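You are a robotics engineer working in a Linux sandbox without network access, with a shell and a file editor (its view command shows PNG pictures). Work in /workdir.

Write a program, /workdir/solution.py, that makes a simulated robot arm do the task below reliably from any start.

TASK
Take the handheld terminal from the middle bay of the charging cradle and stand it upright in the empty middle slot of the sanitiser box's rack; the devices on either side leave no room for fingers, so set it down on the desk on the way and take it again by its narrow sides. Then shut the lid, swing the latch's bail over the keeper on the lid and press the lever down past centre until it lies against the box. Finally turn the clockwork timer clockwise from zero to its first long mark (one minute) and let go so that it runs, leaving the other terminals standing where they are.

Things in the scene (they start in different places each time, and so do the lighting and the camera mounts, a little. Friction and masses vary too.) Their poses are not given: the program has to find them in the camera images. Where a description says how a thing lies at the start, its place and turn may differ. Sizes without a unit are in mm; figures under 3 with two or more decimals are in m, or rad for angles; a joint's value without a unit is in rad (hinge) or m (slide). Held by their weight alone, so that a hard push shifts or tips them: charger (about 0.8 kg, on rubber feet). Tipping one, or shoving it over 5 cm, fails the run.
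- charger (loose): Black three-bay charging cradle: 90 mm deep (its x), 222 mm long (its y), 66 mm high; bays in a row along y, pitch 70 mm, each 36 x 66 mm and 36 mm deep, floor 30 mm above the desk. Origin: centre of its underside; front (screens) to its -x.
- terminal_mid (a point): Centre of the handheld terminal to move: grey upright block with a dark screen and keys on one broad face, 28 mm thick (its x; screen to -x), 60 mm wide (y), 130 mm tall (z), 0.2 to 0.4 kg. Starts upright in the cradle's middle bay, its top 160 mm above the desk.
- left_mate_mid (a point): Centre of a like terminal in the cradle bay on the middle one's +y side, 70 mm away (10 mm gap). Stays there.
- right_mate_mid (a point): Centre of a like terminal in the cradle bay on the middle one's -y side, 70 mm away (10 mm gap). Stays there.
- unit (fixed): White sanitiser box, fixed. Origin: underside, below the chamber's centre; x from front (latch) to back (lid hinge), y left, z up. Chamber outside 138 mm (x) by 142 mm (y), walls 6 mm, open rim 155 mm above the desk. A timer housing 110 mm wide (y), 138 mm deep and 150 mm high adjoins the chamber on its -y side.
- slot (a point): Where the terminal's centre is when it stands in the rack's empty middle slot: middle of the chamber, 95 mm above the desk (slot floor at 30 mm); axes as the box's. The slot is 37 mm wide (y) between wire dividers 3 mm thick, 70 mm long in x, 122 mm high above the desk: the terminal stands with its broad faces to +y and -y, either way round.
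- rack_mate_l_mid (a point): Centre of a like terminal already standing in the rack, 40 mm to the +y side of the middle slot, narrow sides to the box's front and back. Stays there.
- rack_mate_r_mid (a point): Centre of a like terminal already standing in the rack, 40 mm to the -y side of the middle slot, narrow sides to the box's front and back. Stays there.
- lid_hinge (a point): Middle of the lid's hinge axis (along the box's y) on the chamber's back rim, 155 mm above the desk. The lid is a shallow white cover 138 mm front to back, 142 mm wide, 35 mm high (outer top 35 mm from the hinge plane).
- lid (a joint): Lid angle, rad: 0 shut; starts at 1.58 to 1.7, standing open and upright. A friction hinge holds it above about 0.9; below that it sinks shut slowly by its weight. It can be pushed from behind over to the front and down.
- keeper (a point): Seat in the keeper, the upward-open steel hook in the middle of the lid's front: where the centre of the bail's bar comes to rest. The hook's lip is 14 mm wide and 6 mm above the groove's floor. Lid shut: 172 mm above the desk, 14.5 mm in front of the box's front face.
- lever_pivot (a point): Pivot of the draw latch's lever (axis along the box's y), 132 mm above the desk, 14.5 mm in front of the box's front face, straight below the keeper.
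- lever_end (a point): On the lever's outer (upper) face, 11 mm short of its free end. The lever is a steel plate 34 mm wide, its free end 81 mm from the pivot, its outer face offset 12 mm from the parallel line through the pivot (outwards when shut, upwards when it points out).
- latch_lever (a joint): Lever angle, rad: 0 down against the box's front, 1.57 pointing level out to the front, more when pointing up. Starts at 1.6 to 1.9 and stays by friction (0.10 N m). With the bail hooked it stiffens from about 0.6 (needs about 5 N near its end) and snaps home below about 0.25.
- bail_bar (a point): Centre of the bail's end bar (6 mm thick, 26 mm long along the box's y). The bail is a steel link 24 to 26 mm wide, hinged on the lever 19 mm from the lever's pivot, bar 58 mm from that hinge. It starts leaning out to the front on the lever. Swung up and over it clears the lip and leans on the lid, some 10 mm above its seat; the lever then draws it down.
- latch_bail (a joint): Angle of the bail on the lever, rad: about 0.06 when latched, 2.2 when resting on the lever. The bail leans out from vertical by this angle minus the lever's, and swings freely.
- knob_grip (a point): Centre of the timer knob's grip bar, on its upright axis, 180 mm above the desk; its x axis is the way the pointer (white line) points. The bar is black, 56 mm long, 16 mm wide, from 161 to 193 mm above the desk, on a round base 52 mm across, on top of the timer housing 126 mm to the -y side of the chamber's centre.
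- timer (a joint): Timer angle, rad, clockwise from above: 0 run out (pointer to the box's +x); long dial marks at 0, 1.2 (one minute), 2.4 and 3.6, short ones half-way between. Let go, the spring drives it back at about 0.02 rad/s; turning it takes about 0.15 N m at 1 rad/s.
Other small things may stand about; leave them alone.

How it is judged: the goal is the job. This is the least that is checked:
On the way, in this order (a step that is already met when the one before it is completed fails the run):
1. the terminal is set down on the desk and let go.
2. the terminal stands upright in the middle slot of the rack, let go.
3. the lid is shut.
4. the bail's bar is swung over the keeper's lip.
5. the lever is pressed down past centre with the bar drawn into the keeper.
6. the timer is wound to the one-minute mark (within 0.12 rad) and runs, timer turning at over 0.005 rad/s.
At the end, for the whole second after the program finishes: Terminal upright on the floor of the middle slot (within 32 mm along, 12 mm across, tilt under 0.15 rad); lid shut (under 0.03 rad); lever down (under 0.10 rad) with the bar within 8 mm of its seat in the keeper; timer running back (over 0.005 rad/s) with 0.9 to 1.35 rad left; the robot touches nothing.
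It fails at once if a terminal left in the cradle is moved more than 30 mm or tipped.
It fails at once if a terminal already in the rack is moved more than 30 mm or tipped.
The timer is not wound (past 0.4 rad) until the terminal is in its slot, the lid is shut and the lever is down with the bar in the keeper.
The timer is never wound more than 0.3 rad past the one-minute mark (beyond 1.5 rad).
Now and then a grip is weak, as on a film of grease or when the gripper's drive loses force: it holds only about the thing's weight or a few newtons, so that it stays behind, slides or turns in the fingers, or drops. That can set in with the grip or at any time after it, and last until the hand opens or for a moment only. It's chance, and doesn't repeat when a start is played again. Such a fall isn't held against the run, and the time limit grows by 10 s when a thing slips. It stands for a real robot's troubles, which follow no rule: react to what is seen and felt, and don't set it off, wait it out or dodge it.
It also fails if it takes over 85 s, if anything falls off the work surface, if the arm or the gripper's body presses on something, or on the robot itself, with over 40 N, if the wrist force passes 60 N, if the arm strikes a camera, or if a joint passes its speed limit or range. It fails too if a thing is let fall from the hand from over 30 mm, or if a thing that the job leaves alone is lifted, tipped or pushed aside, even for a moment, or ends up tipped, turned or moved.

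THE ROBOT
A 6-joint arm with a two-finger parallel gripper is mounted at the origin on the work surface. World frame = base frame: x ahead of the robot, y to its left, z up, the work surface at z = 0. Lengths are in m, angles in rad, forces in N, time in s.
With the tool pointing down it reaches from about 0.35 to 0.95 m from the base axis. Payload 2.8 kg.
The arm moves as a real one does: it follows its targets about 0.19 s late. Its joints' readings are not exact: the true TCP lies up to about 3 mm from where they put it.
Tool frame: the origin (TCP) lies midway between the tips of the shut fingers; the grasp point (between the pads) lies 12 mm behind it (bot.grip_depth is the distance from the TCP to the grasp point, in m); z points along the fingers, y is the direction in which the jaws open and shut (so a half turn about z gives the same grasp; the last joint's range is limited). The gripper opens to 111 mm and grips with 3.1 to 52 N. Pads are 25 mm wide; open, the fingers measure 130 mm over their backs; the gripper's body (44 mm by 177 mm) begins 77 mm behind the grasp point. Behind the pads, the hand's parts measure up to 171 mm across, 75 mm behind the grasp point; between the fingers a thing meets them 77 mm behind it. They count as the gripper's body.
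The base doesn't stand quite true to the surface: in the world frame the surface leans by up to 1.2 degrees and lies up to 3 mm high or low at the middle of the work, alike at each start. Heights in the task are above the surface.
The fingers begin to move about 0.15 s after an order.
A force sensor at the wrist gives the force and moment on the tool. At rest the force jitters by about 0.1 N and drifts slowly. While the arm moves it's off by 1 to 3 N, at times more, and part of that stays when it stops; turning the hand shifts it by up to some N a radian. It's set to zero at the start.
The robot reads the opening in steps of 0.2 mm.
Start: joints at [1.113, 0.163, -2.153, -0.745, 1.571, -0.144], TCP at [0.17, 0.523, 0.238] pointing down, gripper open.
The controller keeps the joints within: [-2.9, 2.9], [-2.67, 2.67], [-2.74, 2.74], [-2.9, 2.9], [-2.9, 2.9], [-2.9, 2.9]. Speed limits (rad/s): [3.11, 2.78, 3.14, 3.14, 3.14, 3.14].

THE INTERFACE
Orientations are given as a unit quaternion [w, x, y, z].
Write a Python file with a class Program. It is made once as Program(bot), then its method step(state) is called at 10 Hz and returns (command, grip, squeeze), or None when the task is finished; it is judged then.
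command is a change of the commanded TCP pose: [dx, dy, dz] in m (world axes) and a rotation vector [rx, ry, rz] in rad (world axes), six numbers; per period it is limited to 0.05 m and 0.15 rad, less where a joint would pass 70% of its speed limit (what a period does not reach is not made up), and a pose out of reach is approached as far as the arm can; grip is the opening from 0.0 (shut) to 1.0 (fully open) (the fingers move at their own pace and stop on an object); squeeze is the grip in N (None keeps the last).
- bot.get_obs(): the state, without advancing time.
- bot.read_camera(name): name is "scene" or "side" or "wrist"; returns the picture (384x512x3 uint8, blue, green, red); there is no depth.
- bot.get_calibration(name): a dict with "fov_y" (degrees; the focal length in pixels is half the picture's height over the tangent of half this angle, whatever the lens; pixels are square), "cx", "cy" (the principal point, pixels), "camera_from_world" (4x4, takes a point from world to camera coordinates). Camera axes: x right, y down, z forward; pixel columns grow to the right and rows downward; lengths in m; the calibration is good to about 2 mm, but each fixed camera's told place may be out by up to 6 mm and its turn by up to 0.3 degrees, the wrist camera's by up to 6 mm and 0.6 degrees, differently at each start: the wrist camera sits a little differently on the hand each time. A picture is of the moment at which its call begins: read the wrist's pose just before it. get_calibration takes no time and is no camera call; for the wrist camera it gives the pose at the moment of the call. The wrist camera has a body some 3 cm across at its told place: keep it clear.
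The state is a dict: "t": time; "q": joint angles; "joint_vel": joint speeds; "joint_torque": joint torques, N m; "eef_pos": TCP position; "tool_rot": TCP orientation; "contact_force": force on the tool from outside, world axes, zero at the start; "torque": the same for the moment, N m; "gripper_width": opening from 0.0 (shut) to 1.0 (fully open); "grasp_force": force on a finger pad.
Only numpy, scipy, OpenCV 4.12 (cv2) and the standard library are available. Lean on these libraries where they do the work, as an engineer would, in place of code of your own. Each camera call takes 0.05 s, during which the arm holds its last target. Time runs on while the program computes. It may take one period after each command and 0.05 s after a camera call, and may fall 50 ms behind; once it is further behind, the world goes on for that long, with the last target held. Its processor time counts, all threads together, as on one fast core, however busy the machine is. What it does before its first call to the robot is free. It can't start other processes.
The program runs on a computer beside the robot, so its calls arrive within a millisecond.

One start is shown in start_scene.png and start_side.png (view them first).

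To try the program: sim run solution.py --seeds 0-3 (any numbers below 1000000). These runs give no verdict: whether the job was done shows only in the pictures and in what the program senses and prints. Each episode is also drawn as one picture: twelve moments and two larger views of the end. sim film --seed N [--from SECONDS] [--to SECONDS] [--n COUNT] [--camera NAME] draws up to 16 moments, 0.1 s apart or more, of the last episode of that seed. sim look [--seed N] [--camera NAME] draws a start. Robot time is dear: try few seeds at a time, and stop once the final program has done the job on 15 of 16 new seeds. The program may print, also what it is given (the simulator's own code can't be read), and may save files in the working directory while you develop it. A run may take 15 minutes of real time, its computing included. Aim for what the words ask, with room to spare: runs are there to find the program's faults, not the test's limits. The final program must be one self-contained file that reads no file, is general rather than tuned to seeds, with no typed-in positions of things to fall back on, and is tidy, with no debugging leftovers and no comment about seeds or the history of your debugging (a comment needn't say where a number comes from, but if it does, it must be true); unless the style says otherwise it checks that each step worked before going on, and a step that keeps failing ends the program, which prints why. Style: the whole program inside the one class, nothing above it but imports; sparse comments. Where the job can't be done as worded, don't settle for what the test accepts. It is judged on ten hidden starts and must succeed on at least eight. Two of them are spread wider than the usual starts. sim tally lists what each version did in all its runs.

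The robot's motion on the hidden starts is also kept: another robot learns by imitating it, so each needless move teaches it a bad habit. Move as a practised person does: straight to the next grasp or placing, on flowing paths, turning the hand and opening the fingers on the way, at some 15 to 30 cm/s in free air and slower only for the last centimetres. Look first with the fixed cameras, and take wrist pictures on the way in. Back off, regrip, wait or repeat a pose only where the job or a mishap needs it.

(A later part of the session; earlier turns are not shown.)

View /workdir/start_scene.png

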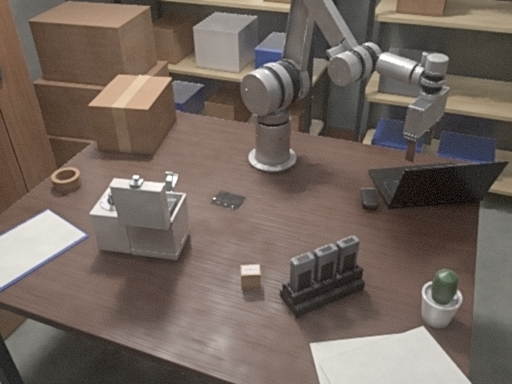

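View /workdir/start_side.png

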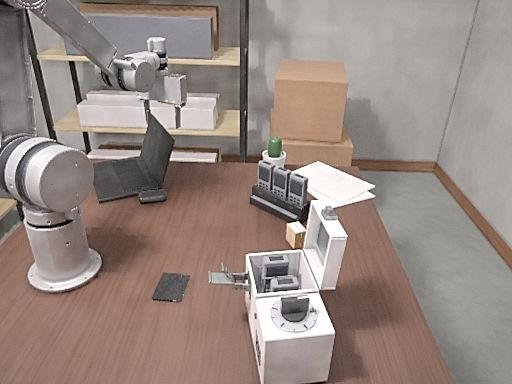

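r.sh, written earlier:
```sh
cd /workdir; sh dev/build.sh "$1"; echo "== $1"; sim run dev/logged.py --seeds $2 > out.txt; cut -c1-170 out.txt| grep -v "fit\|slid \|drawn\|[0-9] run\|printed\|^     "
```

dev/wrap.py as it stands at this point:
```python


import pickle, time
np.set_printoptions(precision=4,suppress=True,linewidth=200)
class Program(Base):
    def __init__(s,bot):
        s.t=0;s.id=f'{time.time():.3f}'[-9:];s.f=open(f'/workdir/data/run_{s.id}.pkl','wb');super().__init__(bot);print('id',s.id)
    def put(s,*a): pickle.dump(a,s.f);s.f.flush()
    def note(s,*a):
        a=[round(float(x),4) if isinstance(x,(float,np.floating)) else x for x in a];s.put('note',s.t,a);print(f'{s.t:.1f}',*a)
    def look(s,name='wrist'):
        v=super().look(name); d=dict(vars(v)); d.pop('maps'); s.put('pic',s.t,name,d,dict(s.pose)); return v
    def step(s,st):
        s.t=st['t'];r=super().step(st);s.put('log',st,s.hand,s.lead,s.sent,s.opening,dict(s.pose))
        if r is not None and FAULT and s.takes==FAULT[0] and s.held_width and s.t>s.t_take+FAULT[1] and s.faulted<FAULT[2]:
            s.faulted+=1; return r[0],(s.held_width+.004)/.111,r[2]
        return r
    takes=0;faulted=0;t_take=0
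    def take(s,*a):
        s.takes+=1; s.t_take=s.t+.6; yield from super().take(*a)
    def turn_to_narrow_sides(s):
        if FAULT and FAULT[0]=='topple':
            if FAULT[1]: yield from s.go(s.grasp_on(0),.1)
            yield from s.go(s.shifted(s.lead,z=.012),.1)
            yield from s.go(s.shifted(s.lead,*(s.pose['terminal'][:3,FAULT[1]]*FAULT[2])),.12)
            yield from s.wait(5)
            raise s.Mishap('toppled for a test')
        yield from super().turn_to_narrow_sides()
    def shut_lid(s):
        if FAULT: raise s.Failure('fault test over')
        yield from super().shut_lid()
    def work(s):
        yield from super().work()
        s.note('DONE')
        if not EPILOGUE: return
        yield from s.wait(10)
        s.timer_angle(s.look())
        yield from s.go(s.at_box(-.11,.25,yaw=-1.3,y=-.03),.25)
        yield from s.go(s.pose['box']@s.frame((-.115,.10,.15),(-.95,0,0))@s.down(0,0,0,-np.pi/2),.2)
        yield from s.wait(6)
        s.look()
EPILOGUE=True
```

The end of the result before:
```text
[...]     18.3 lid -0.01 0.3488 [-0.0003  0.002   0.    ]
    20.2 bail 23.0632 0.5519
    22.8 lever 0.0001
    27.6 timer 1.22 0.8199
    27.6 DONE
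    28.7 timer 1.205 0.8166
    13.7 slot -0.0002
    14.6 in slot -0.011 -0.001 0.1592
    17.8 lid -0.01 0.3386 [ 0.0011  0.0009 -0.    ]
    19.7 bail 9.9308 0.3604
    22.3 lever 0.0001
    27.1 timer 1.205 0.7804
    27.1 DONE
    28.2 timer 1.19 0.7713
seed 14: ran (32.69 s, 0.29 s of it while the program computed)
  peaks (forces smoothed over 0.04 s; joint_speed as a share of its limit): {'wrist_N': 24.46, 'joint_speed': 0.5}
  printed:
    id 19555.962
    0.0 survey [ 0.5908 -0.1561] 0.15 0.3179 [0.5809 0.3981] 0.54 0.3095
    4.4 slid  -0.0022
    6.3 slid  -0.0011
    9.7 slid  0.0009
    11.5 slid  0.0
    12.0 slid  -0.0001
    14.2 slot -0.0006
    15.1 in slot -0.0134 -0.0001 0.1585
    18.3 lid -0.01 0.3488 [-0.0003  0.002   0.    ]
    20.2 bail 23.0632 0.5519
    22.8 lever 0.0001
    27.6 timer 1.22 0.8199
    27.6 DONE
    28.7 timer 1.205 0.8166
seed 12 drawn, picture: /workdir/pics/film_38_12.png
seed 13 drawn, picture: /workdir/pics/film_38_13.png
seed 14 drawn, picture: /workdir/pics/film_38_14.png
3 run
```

```bash
cd /workdir && sed -n 1,25p out.txt; ls -la data/run_19555*; cat dev/common.py dev/pics.py
```

View /workdir/pics/film_38_12.png

```text
seed 12: ran (4.87 s, 0.27 s of it while the program computed)
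  peaks (forces smoothed over 0.04 s; joint_speed as a share of its limit): {'wrist_N': 0.98, 'joint_speed': 0.31}
  printed:
    id 19555.948
    0.0 survey [ 0.5691 -0.0933] -0.12 0.3236 [0.4404 0.1856] 0.3 0.3304
    1.5   fit None 40 0.5  
    2.2   fit terminal 72 0.2917 [416.1776 176.0199  30.318 ] 0.1731
    2.7   fit terminal 72 0.3472 [416.6889 176.44    30.2669] 0.1827
    3.1   fit terminal 72 0.2639 [416.5959 176.8911  30.1789] 0.1837
    Stopped at 3.6 s: the wrist camera does not find the terminals in the cradle
seed 13: ran (32.17 s, 0.28 s of it while the program computed)
  peaks (forces smoothed over 0.04 s; joint_speed as a share of its limit): {'wrist_N': 30.51, 'joint_speed': 0.58}
  printed:
    id 19555.948
    0.0 survey [ 0.5954 -0.1046] -0.12 0.3049 [0.4853 0.338 ] -0.21 0.3714
    1.4   fit None 40 0.925  
    2.0   fit terminal 72 1.0 [491.0473 334.2258  30.1068] -0.2128
    2.4   fit terminal 40 1.0 [490.838  334.1702  30.0643] -0.213
    4.2   fit terminal 48 0.8333 [-0.0929  0.0646 99.0446] 1.5708
    4.2 slid  -0.0003
    5.5   fit terminal 48 1.0 [ 0.878   0.0655 98.6335] 1.5708
    5.5 slid  -0.0007
    6.9   fit terminal 40 1.0 [625.2531 265.6279   0.0014] -0.9508
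    8.2   fit terminal 80 0.925 [625.2374 265.4819   0.1376] -0.952
    9.1   fit terminal 80 0.9125 [ 0.8633 -0.0215 95.6347] 0.0
-rw-r--r-- 1 agent agent 12337703 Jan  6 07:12 data/run_19555.948.pkl
-rw-r--r-- 1 agent agent 12346333 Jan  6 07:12 data/run_19555.962.pkl
import numpy as np, pickle, glob, cv2
from scipy.spatial.transform import Rotation as Ro
np.set_printoptions(precision=4,suppress=True,linewidth=150)
def starts(): return [pickle.load(open(f,'rb')) for f in sorted(glob.glob('/workdir/data/start*'))]
def K(c):
    f=192/np.tan(np.radians(c['fov_y'])/2); return np.array([[f,0,c['cx']],[0,f,c['cy']],[0,0,1]])
def back(c,u,v,z):
    T=np.linalg.inv(c['camera_from_world']); d=T[:3,:3]@np.linalg.solve(K(c),[u,v,1]); return T[:3,3]+d*(z-T[2,3])/d[2]
def proj(c,P):
    T=c['camera_from_world']; p=(np.asarray(P)@T[:3,:3].T+T[:3,3])@K(c).T; return p[...,:2]/p[...,2:]
def tool(o):
    T=np.eye(4); T[:3,:3]=Ro.from_quat(o['tool_rot'],scalar_first=True).as_matrix(); T[:3,3]=o['eef_pos']; return T
class U(pickle.Unpickler):
    def find_class(s,m,n): return Exception if 'Mishap' in n else super().find_class(m,n)
def load(i):
    f=open(glob.glob(f'/workdir/data/run_*{i}*.pkl')[0],'rb');R={'log':[],'pic':[],'note':[]}
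    while True:
        try:a=U(f).load()
        except Exception: return R
        R[a[0]].append(a[1:])
def sheet(ims,n=4,path='/workdir/t.png'):
    ims=list(ims)+[ims[0]*0]*(-len(ims)%n); cv2.imwrite(path,np.vstack([np.hstack(ims[i:i+n]) for i in range(0,len(ims),n)]))
def lab(im,t): im=im.copy();cv2.putText(im,str(t),(4,16),0,.55,(0,255,255),1);return im
from types import SimpleNamespace as NS
def mk(d):
    v=NS(**d);b,g,r=cv2.split(cv2.GaussianBlur(v.picture.astype(np.float32),(0,0),.7));v.maps=[60*np.log(.4*b+.6*g+15),150*(g-r)/(r+20),g-r];return v
def prog():
    g={};exec(open('/workdir/dev/cur.py').read(),g);P=g['Program'];p=P.__new__(P);p.desk=p.frame((0,0,p.DESK_HEIGHT),p.DESK_LEAN);p.build_models();p.covariance=np.eye(18)*1e-6;p.note=lambda *a:print(*a);return p
from common import *
import sys
R=load(sys.argv[1]);a,b=map(float,sys.argv[2:4])
sheet([lab(p[2]['picture'],f'{p[0]:.1f}') for p in R['pic'] if a<=p[0]<=b])
```

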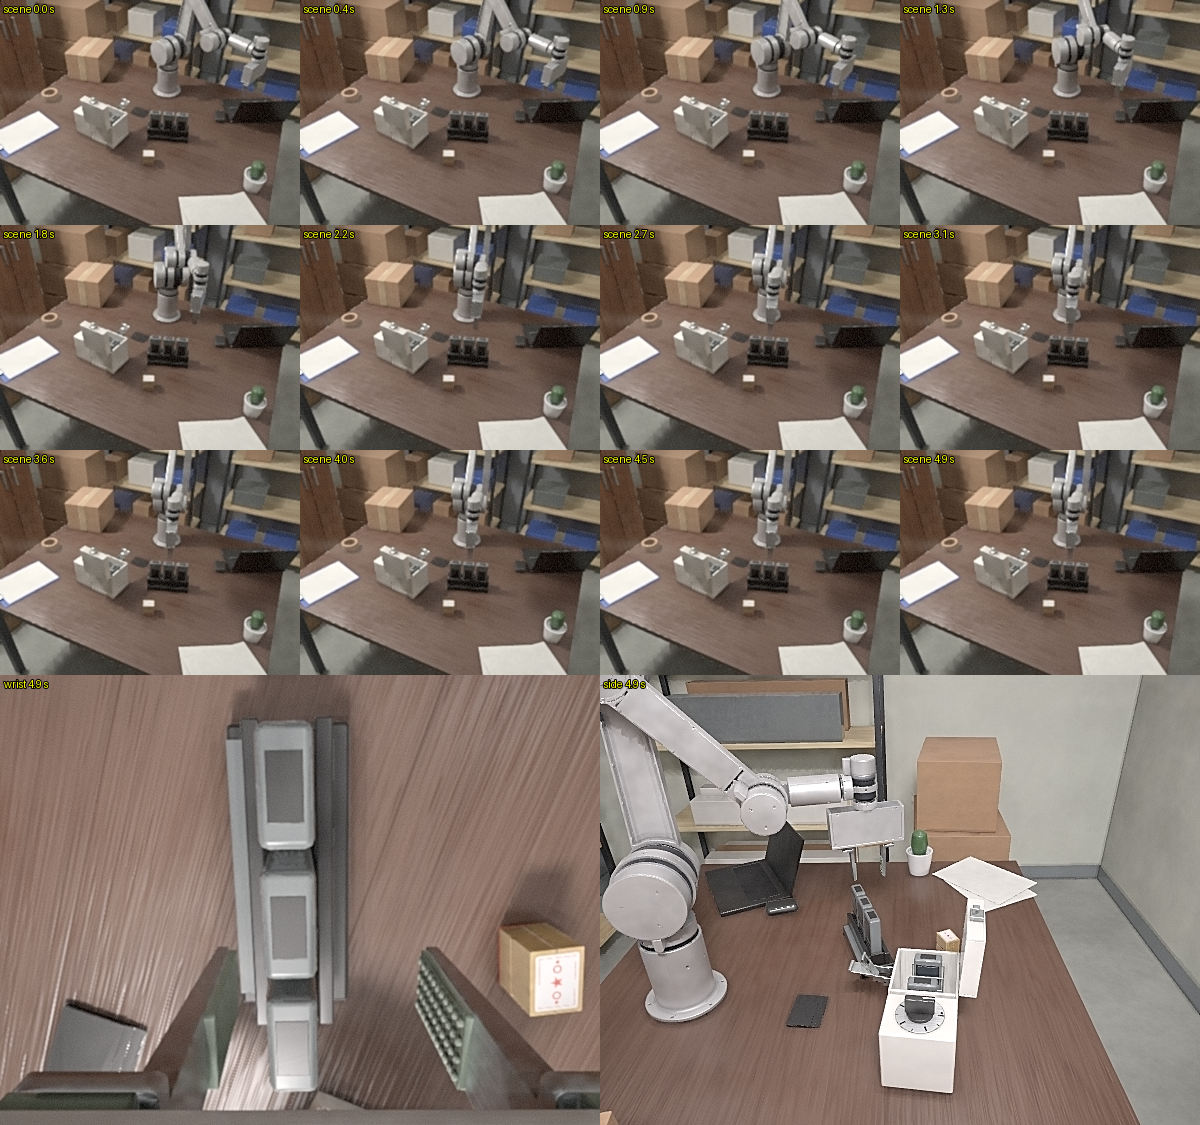

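```bash
cd /workdir && sed -i "s/s.id=f'{time.time():.3f}'\[-9:\]/s.id=__import__('secrets').token_hex(3)/" dev/wrap.py && sh dev/r.sh None 12; id=$(grep -o 'id .*' out.txt | cut -d' ' -f2); cd dev; cat > t12.py <<E
from common import *
R=load('$id');p=prog()
ims=[]
for t,n,d,pose in R['pic']:
    v=mk(d);p.pose=dict(pose);im=cv2.resize(v.picture,None,fx=2,fy=2,interpolation=cv2.INTER_CUBIC)
    if n=='wrist':
        for E,T,c in ((p.windows,pose['terminal'],(0,255,0)),(p.pads(v.width),v.hand,(0,0,255))):
            for q in p.pixels(v,p.carry(p.camera_from_desk(v)@T,E[:,:3])): cv2.circle(im,tuple(np.int32(q*2+.5)),1,c,-1)
        ims.append(lab(im,t));print(t,pose['camera'][:3,3],Ro.from_matrix(pose['camera'][:3,:3]).as_rotvec())
sheet(ims,2)
E
python3 t12.py
```

View /workdir/t.png

```text
== None
seed 12: ran (4.86 s, 0.26 s of it while the program computed)
  peaks (forces smoothed over 0.04 s; joint_speed as a share of its limit): {'wrist_N': 0.98, 'joint_speed': 0.31}
    id 3bff37
    0.0 survey [ 0.5691 -0.0933] -0.12 0.3236 [0.4404 0.1856] 0.3 0.3304
    Stopped at 3.6 s: the wrist camera does not find the terminals in the cradle
1.4583 [0. 0. 0.] [0. 0. 0.]
2.2083 [ 0.0009 -0.0004  0.0002] [ 0.0001  0.0008 -0.0001]
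2.6583 [ 0.0009 -0.0004  0.0002] [ 0.0001  0.0008 -0.0001]
3.1083 [ 0.0009 -0.0004  0.0002] [ 0.0001  0.0008 -0.0001]
```

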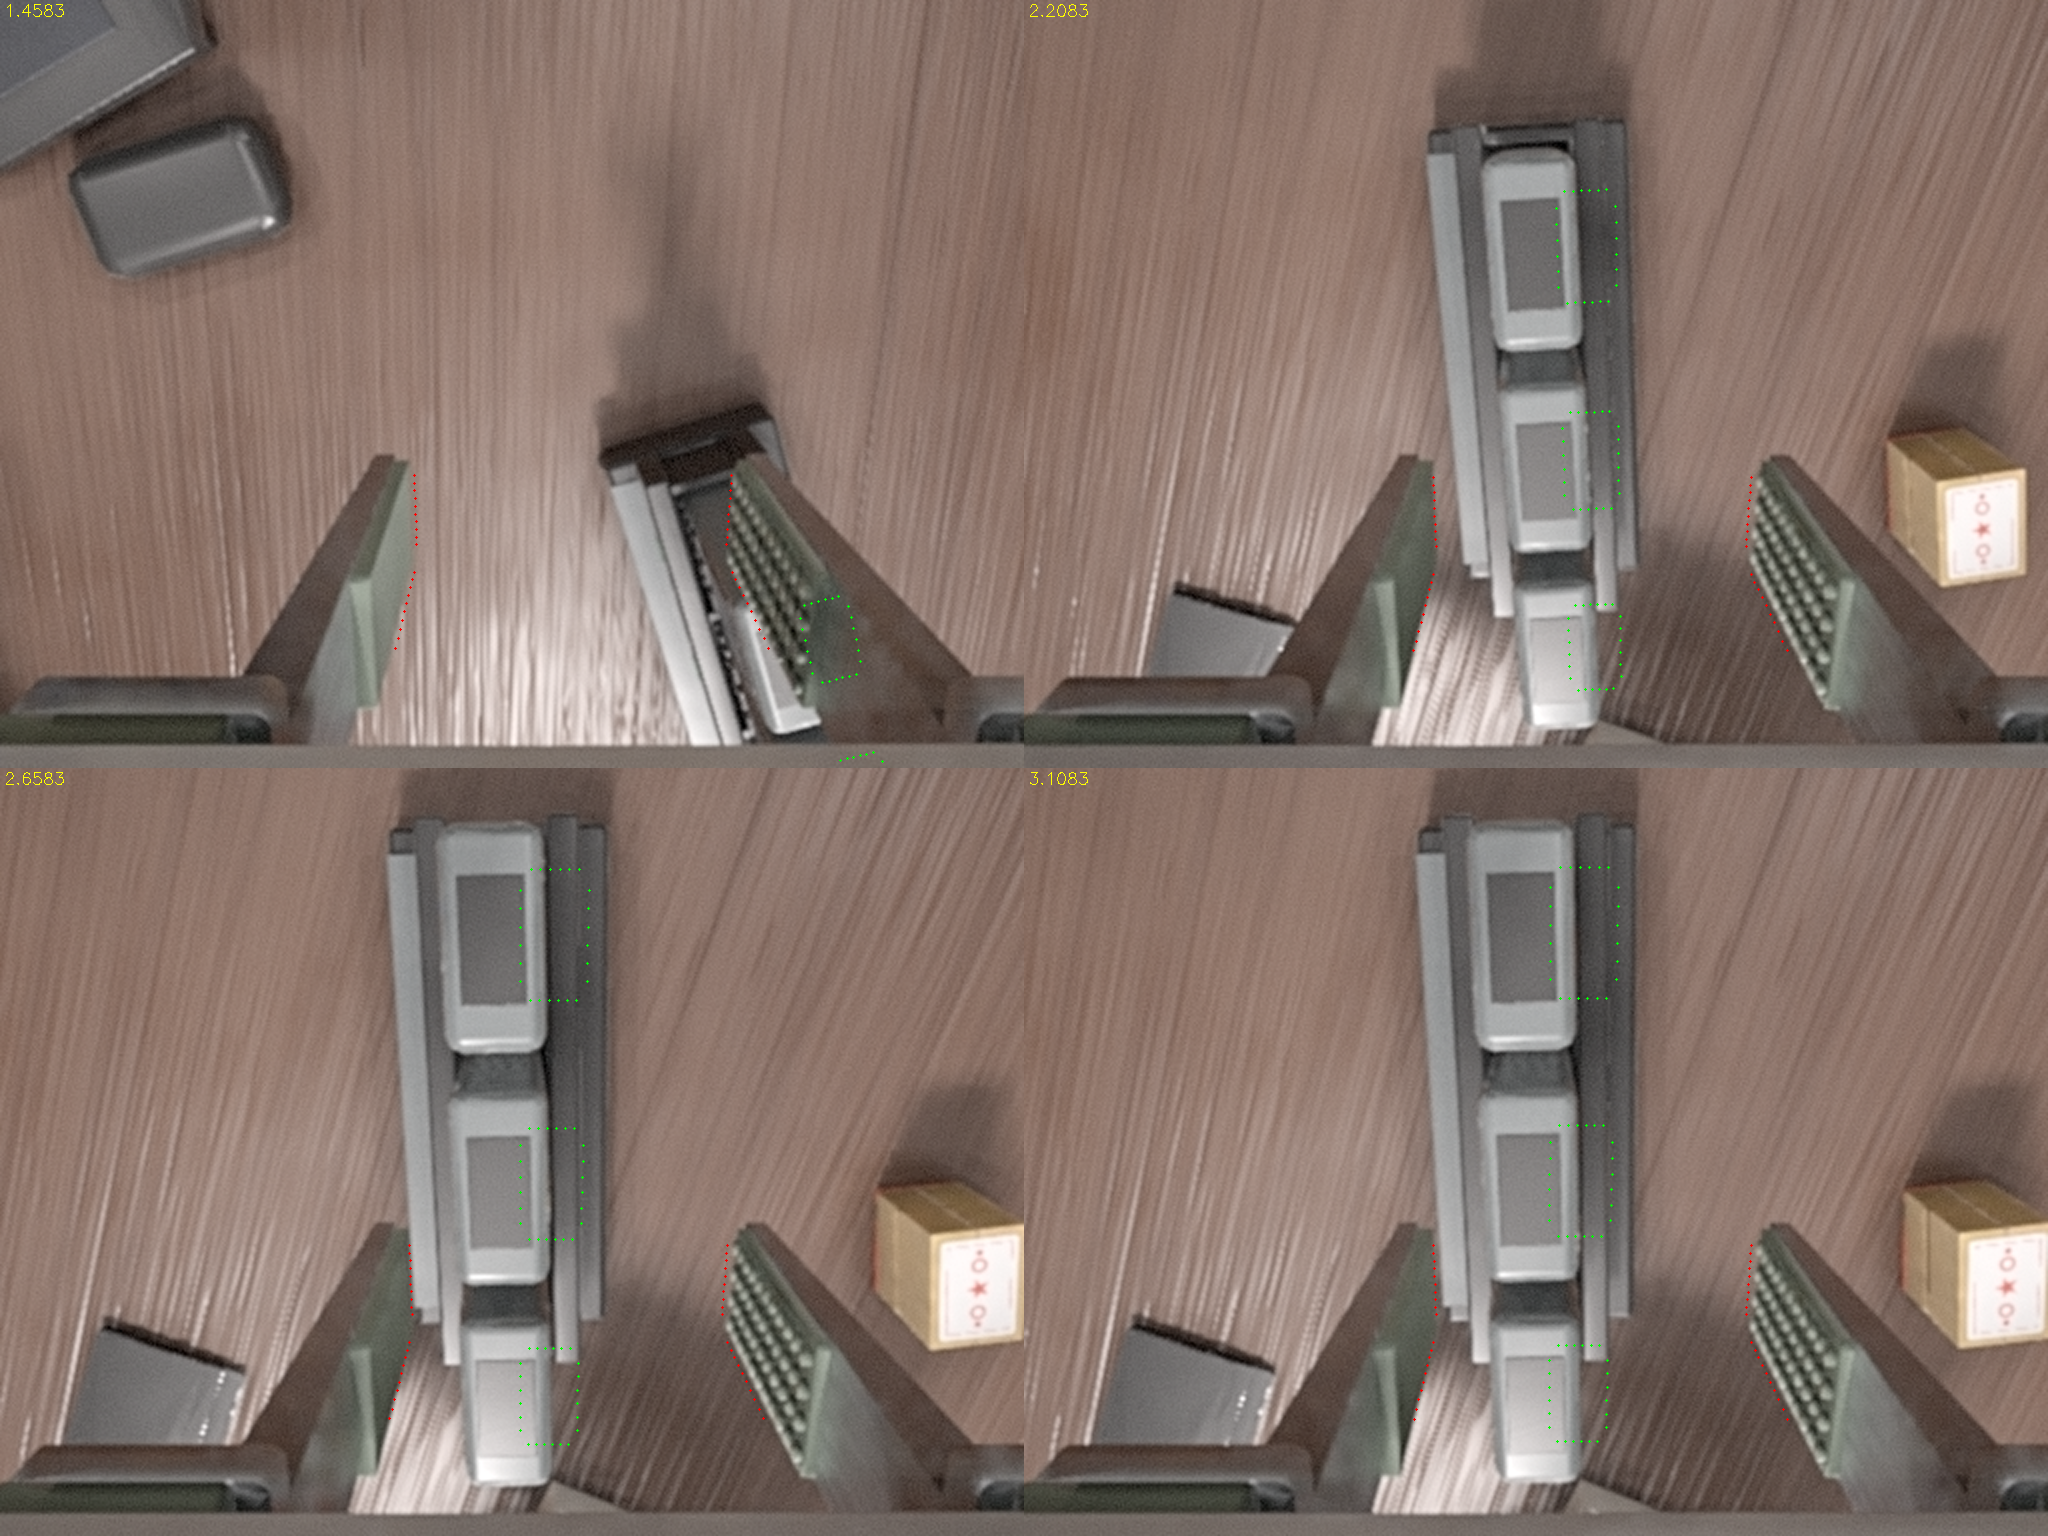

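```bash
cd /workdir/dev && ls -lat ../data | head -70; cat > t13.py <<'E'
from common import *
R=load('3bff37');p=prog()
ims=[]
for t,n,d,pose in R['pic'][:2]:
    v=mk(d);p.pose=dict(pose);k=5;im=cv2.resize(v.picture,None,fx=k,fy=k,interpolation=cv2.INTER_CUBIC)
    T=p.frame((.4404,.1856,0),(0,0,.3));E=p.cradle_outline
    Q=p.pixels(v,p.carry(v.told@T,E[:,:3]))
    for q,e in zip(Q,E): cv2.circle(im,tuple(np.int32((q+.5)*k)),2,(0,255,0) if e[9] else (0,0,255),-1)
    c=np.int32(Q.mean(0)*k);ims.append(im[c[1]-350:c[1]+350,c[0]-400:c[0]+400])
sheet(ims,2)
E
python3 t13.py
```

View /workdir/t.png

```text
total 275244
-rw-r--r-- 1 agent agent  3600732 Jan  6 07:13 run_3bff37.pkl
drwxr-xr-x 2 agent agent     4096 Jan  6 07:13 .
-rw-r--r-- 1 agent agent 12346333 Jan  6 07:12 run_19555.962.pkl
-rw-r--r-- 1 agent agent 12337703 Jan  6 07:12 run_19555.948.pkl
drwxr-xr-x 5 agent agent     4096 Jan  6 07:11 ..
-rw-r--r-- 1 agent agent 11598289 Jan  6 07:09 run_19340.841.pkl
-rw-r--r-- 1 agent agent  7922595 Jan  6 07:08 run_19329.875.pkl
-rw-r--r-- 1 agent agent 14090515 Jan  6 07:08 run_19314.252.pkl
-rw-r--r-- 1 agent agent  7308896 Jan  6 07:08 run_19302.615.pkl
-rw-r--r-- 1 agent agent 14703796 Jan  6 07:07 run_19197.443.pkl
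-rw-r--r-- 1 agent agent  4902660 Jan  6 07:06 run_19187.266.pkl
-rw-r--r-- 1 agent agent  7975847 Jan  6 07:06 run_19171.691.pkl
-rw-r--r-- 1 agent agent 20228468 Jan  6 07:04 run_19045.656.pkl
-rw-r--r-- 1 agent agent  6049633 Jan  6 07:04 run_19031.993.pkl
-rw-r--r-- 1 agent agent  9165973 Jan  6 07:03 run_19013.197.pkl
-rw-r--r-- 1 agent agent  7873421 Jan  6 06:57 run_18637.481.pkl
-rw-r--r-- 1 agent agent  4238972 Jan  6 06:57 run_18629.694.pkl
-rw-r--r-- 1 agent agent  5435850 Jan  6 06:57 run_18629.677.pkl
-rw-r--r-- 1 agent agent  7857917 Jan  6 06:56 run_18582.358.pkl
-rw-r--r-- 1 agent agent 12339261 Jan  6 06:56 run_18559.236.pkl
-rw-r--r-- 1 agent agent 11719074 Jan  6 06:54 run_18418.945.pkl
-rw-r--r-- 1 agent agent 12920152 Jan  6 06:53 run_18419.064.pkl
-rw-r--r-- 1 agent agent 11713896 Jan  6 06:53 run_18418.944.pkl
-rw-r--r-- 1 agent agent 12914974 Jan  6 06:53 run_18418.985.pkl
-rw-r--r-- 1 agent agent 11679304 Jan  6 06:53 run_18365.647.pkl
-rw-r--r-- 1 agent agent 17021719 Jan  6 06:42 run_17736.383.pkl
-rw-r--r-- 1 agent agent 12556555 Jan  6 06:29 survey.pkl
-rw-r--r-- 1 agent agent  1771050 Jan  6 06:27 start_1799216839.056.pkl
-rw-r--r-- 1 agent agent  1771050 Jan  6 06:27 start_1799216838.851.pkl
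-rw-r--r-- 1 agent agent  1771050 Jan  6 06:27 start_1799216838.833.pkl
-rw-r--r-- 1 agent agent  1771050 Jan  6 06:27 start_1799216837.071.pkl
-rw-r--r-- 1 agent agent  1771050 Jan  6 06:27 start_1799216836.903.pkl
-rw-r--r-- 1 agent agent  1771050 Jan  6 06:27 start_1799216836.745.pkl
-rw-r--r-- 1 agent agent  1771050 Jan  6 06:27 start_1799216836.716.pkl
-rw-r--r-- 1 agent agent  1771050 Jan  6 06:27 start_1799216834.622.pkl
-rw-r--r-- 1 agent agent  1771050 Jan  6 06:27 start_1799216834.601.pkl
-rw-r--r-- 1 agent agent  1771050 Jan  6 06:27 start_1799216834.479.pkl
-rw-r--r-- 1 agent agent  1771050 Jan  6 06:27 start_1799216834.398.pkl
-rw-r--r-- 1 agent agent  1771050 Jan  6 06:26 start_1799216815.522.pkl
```

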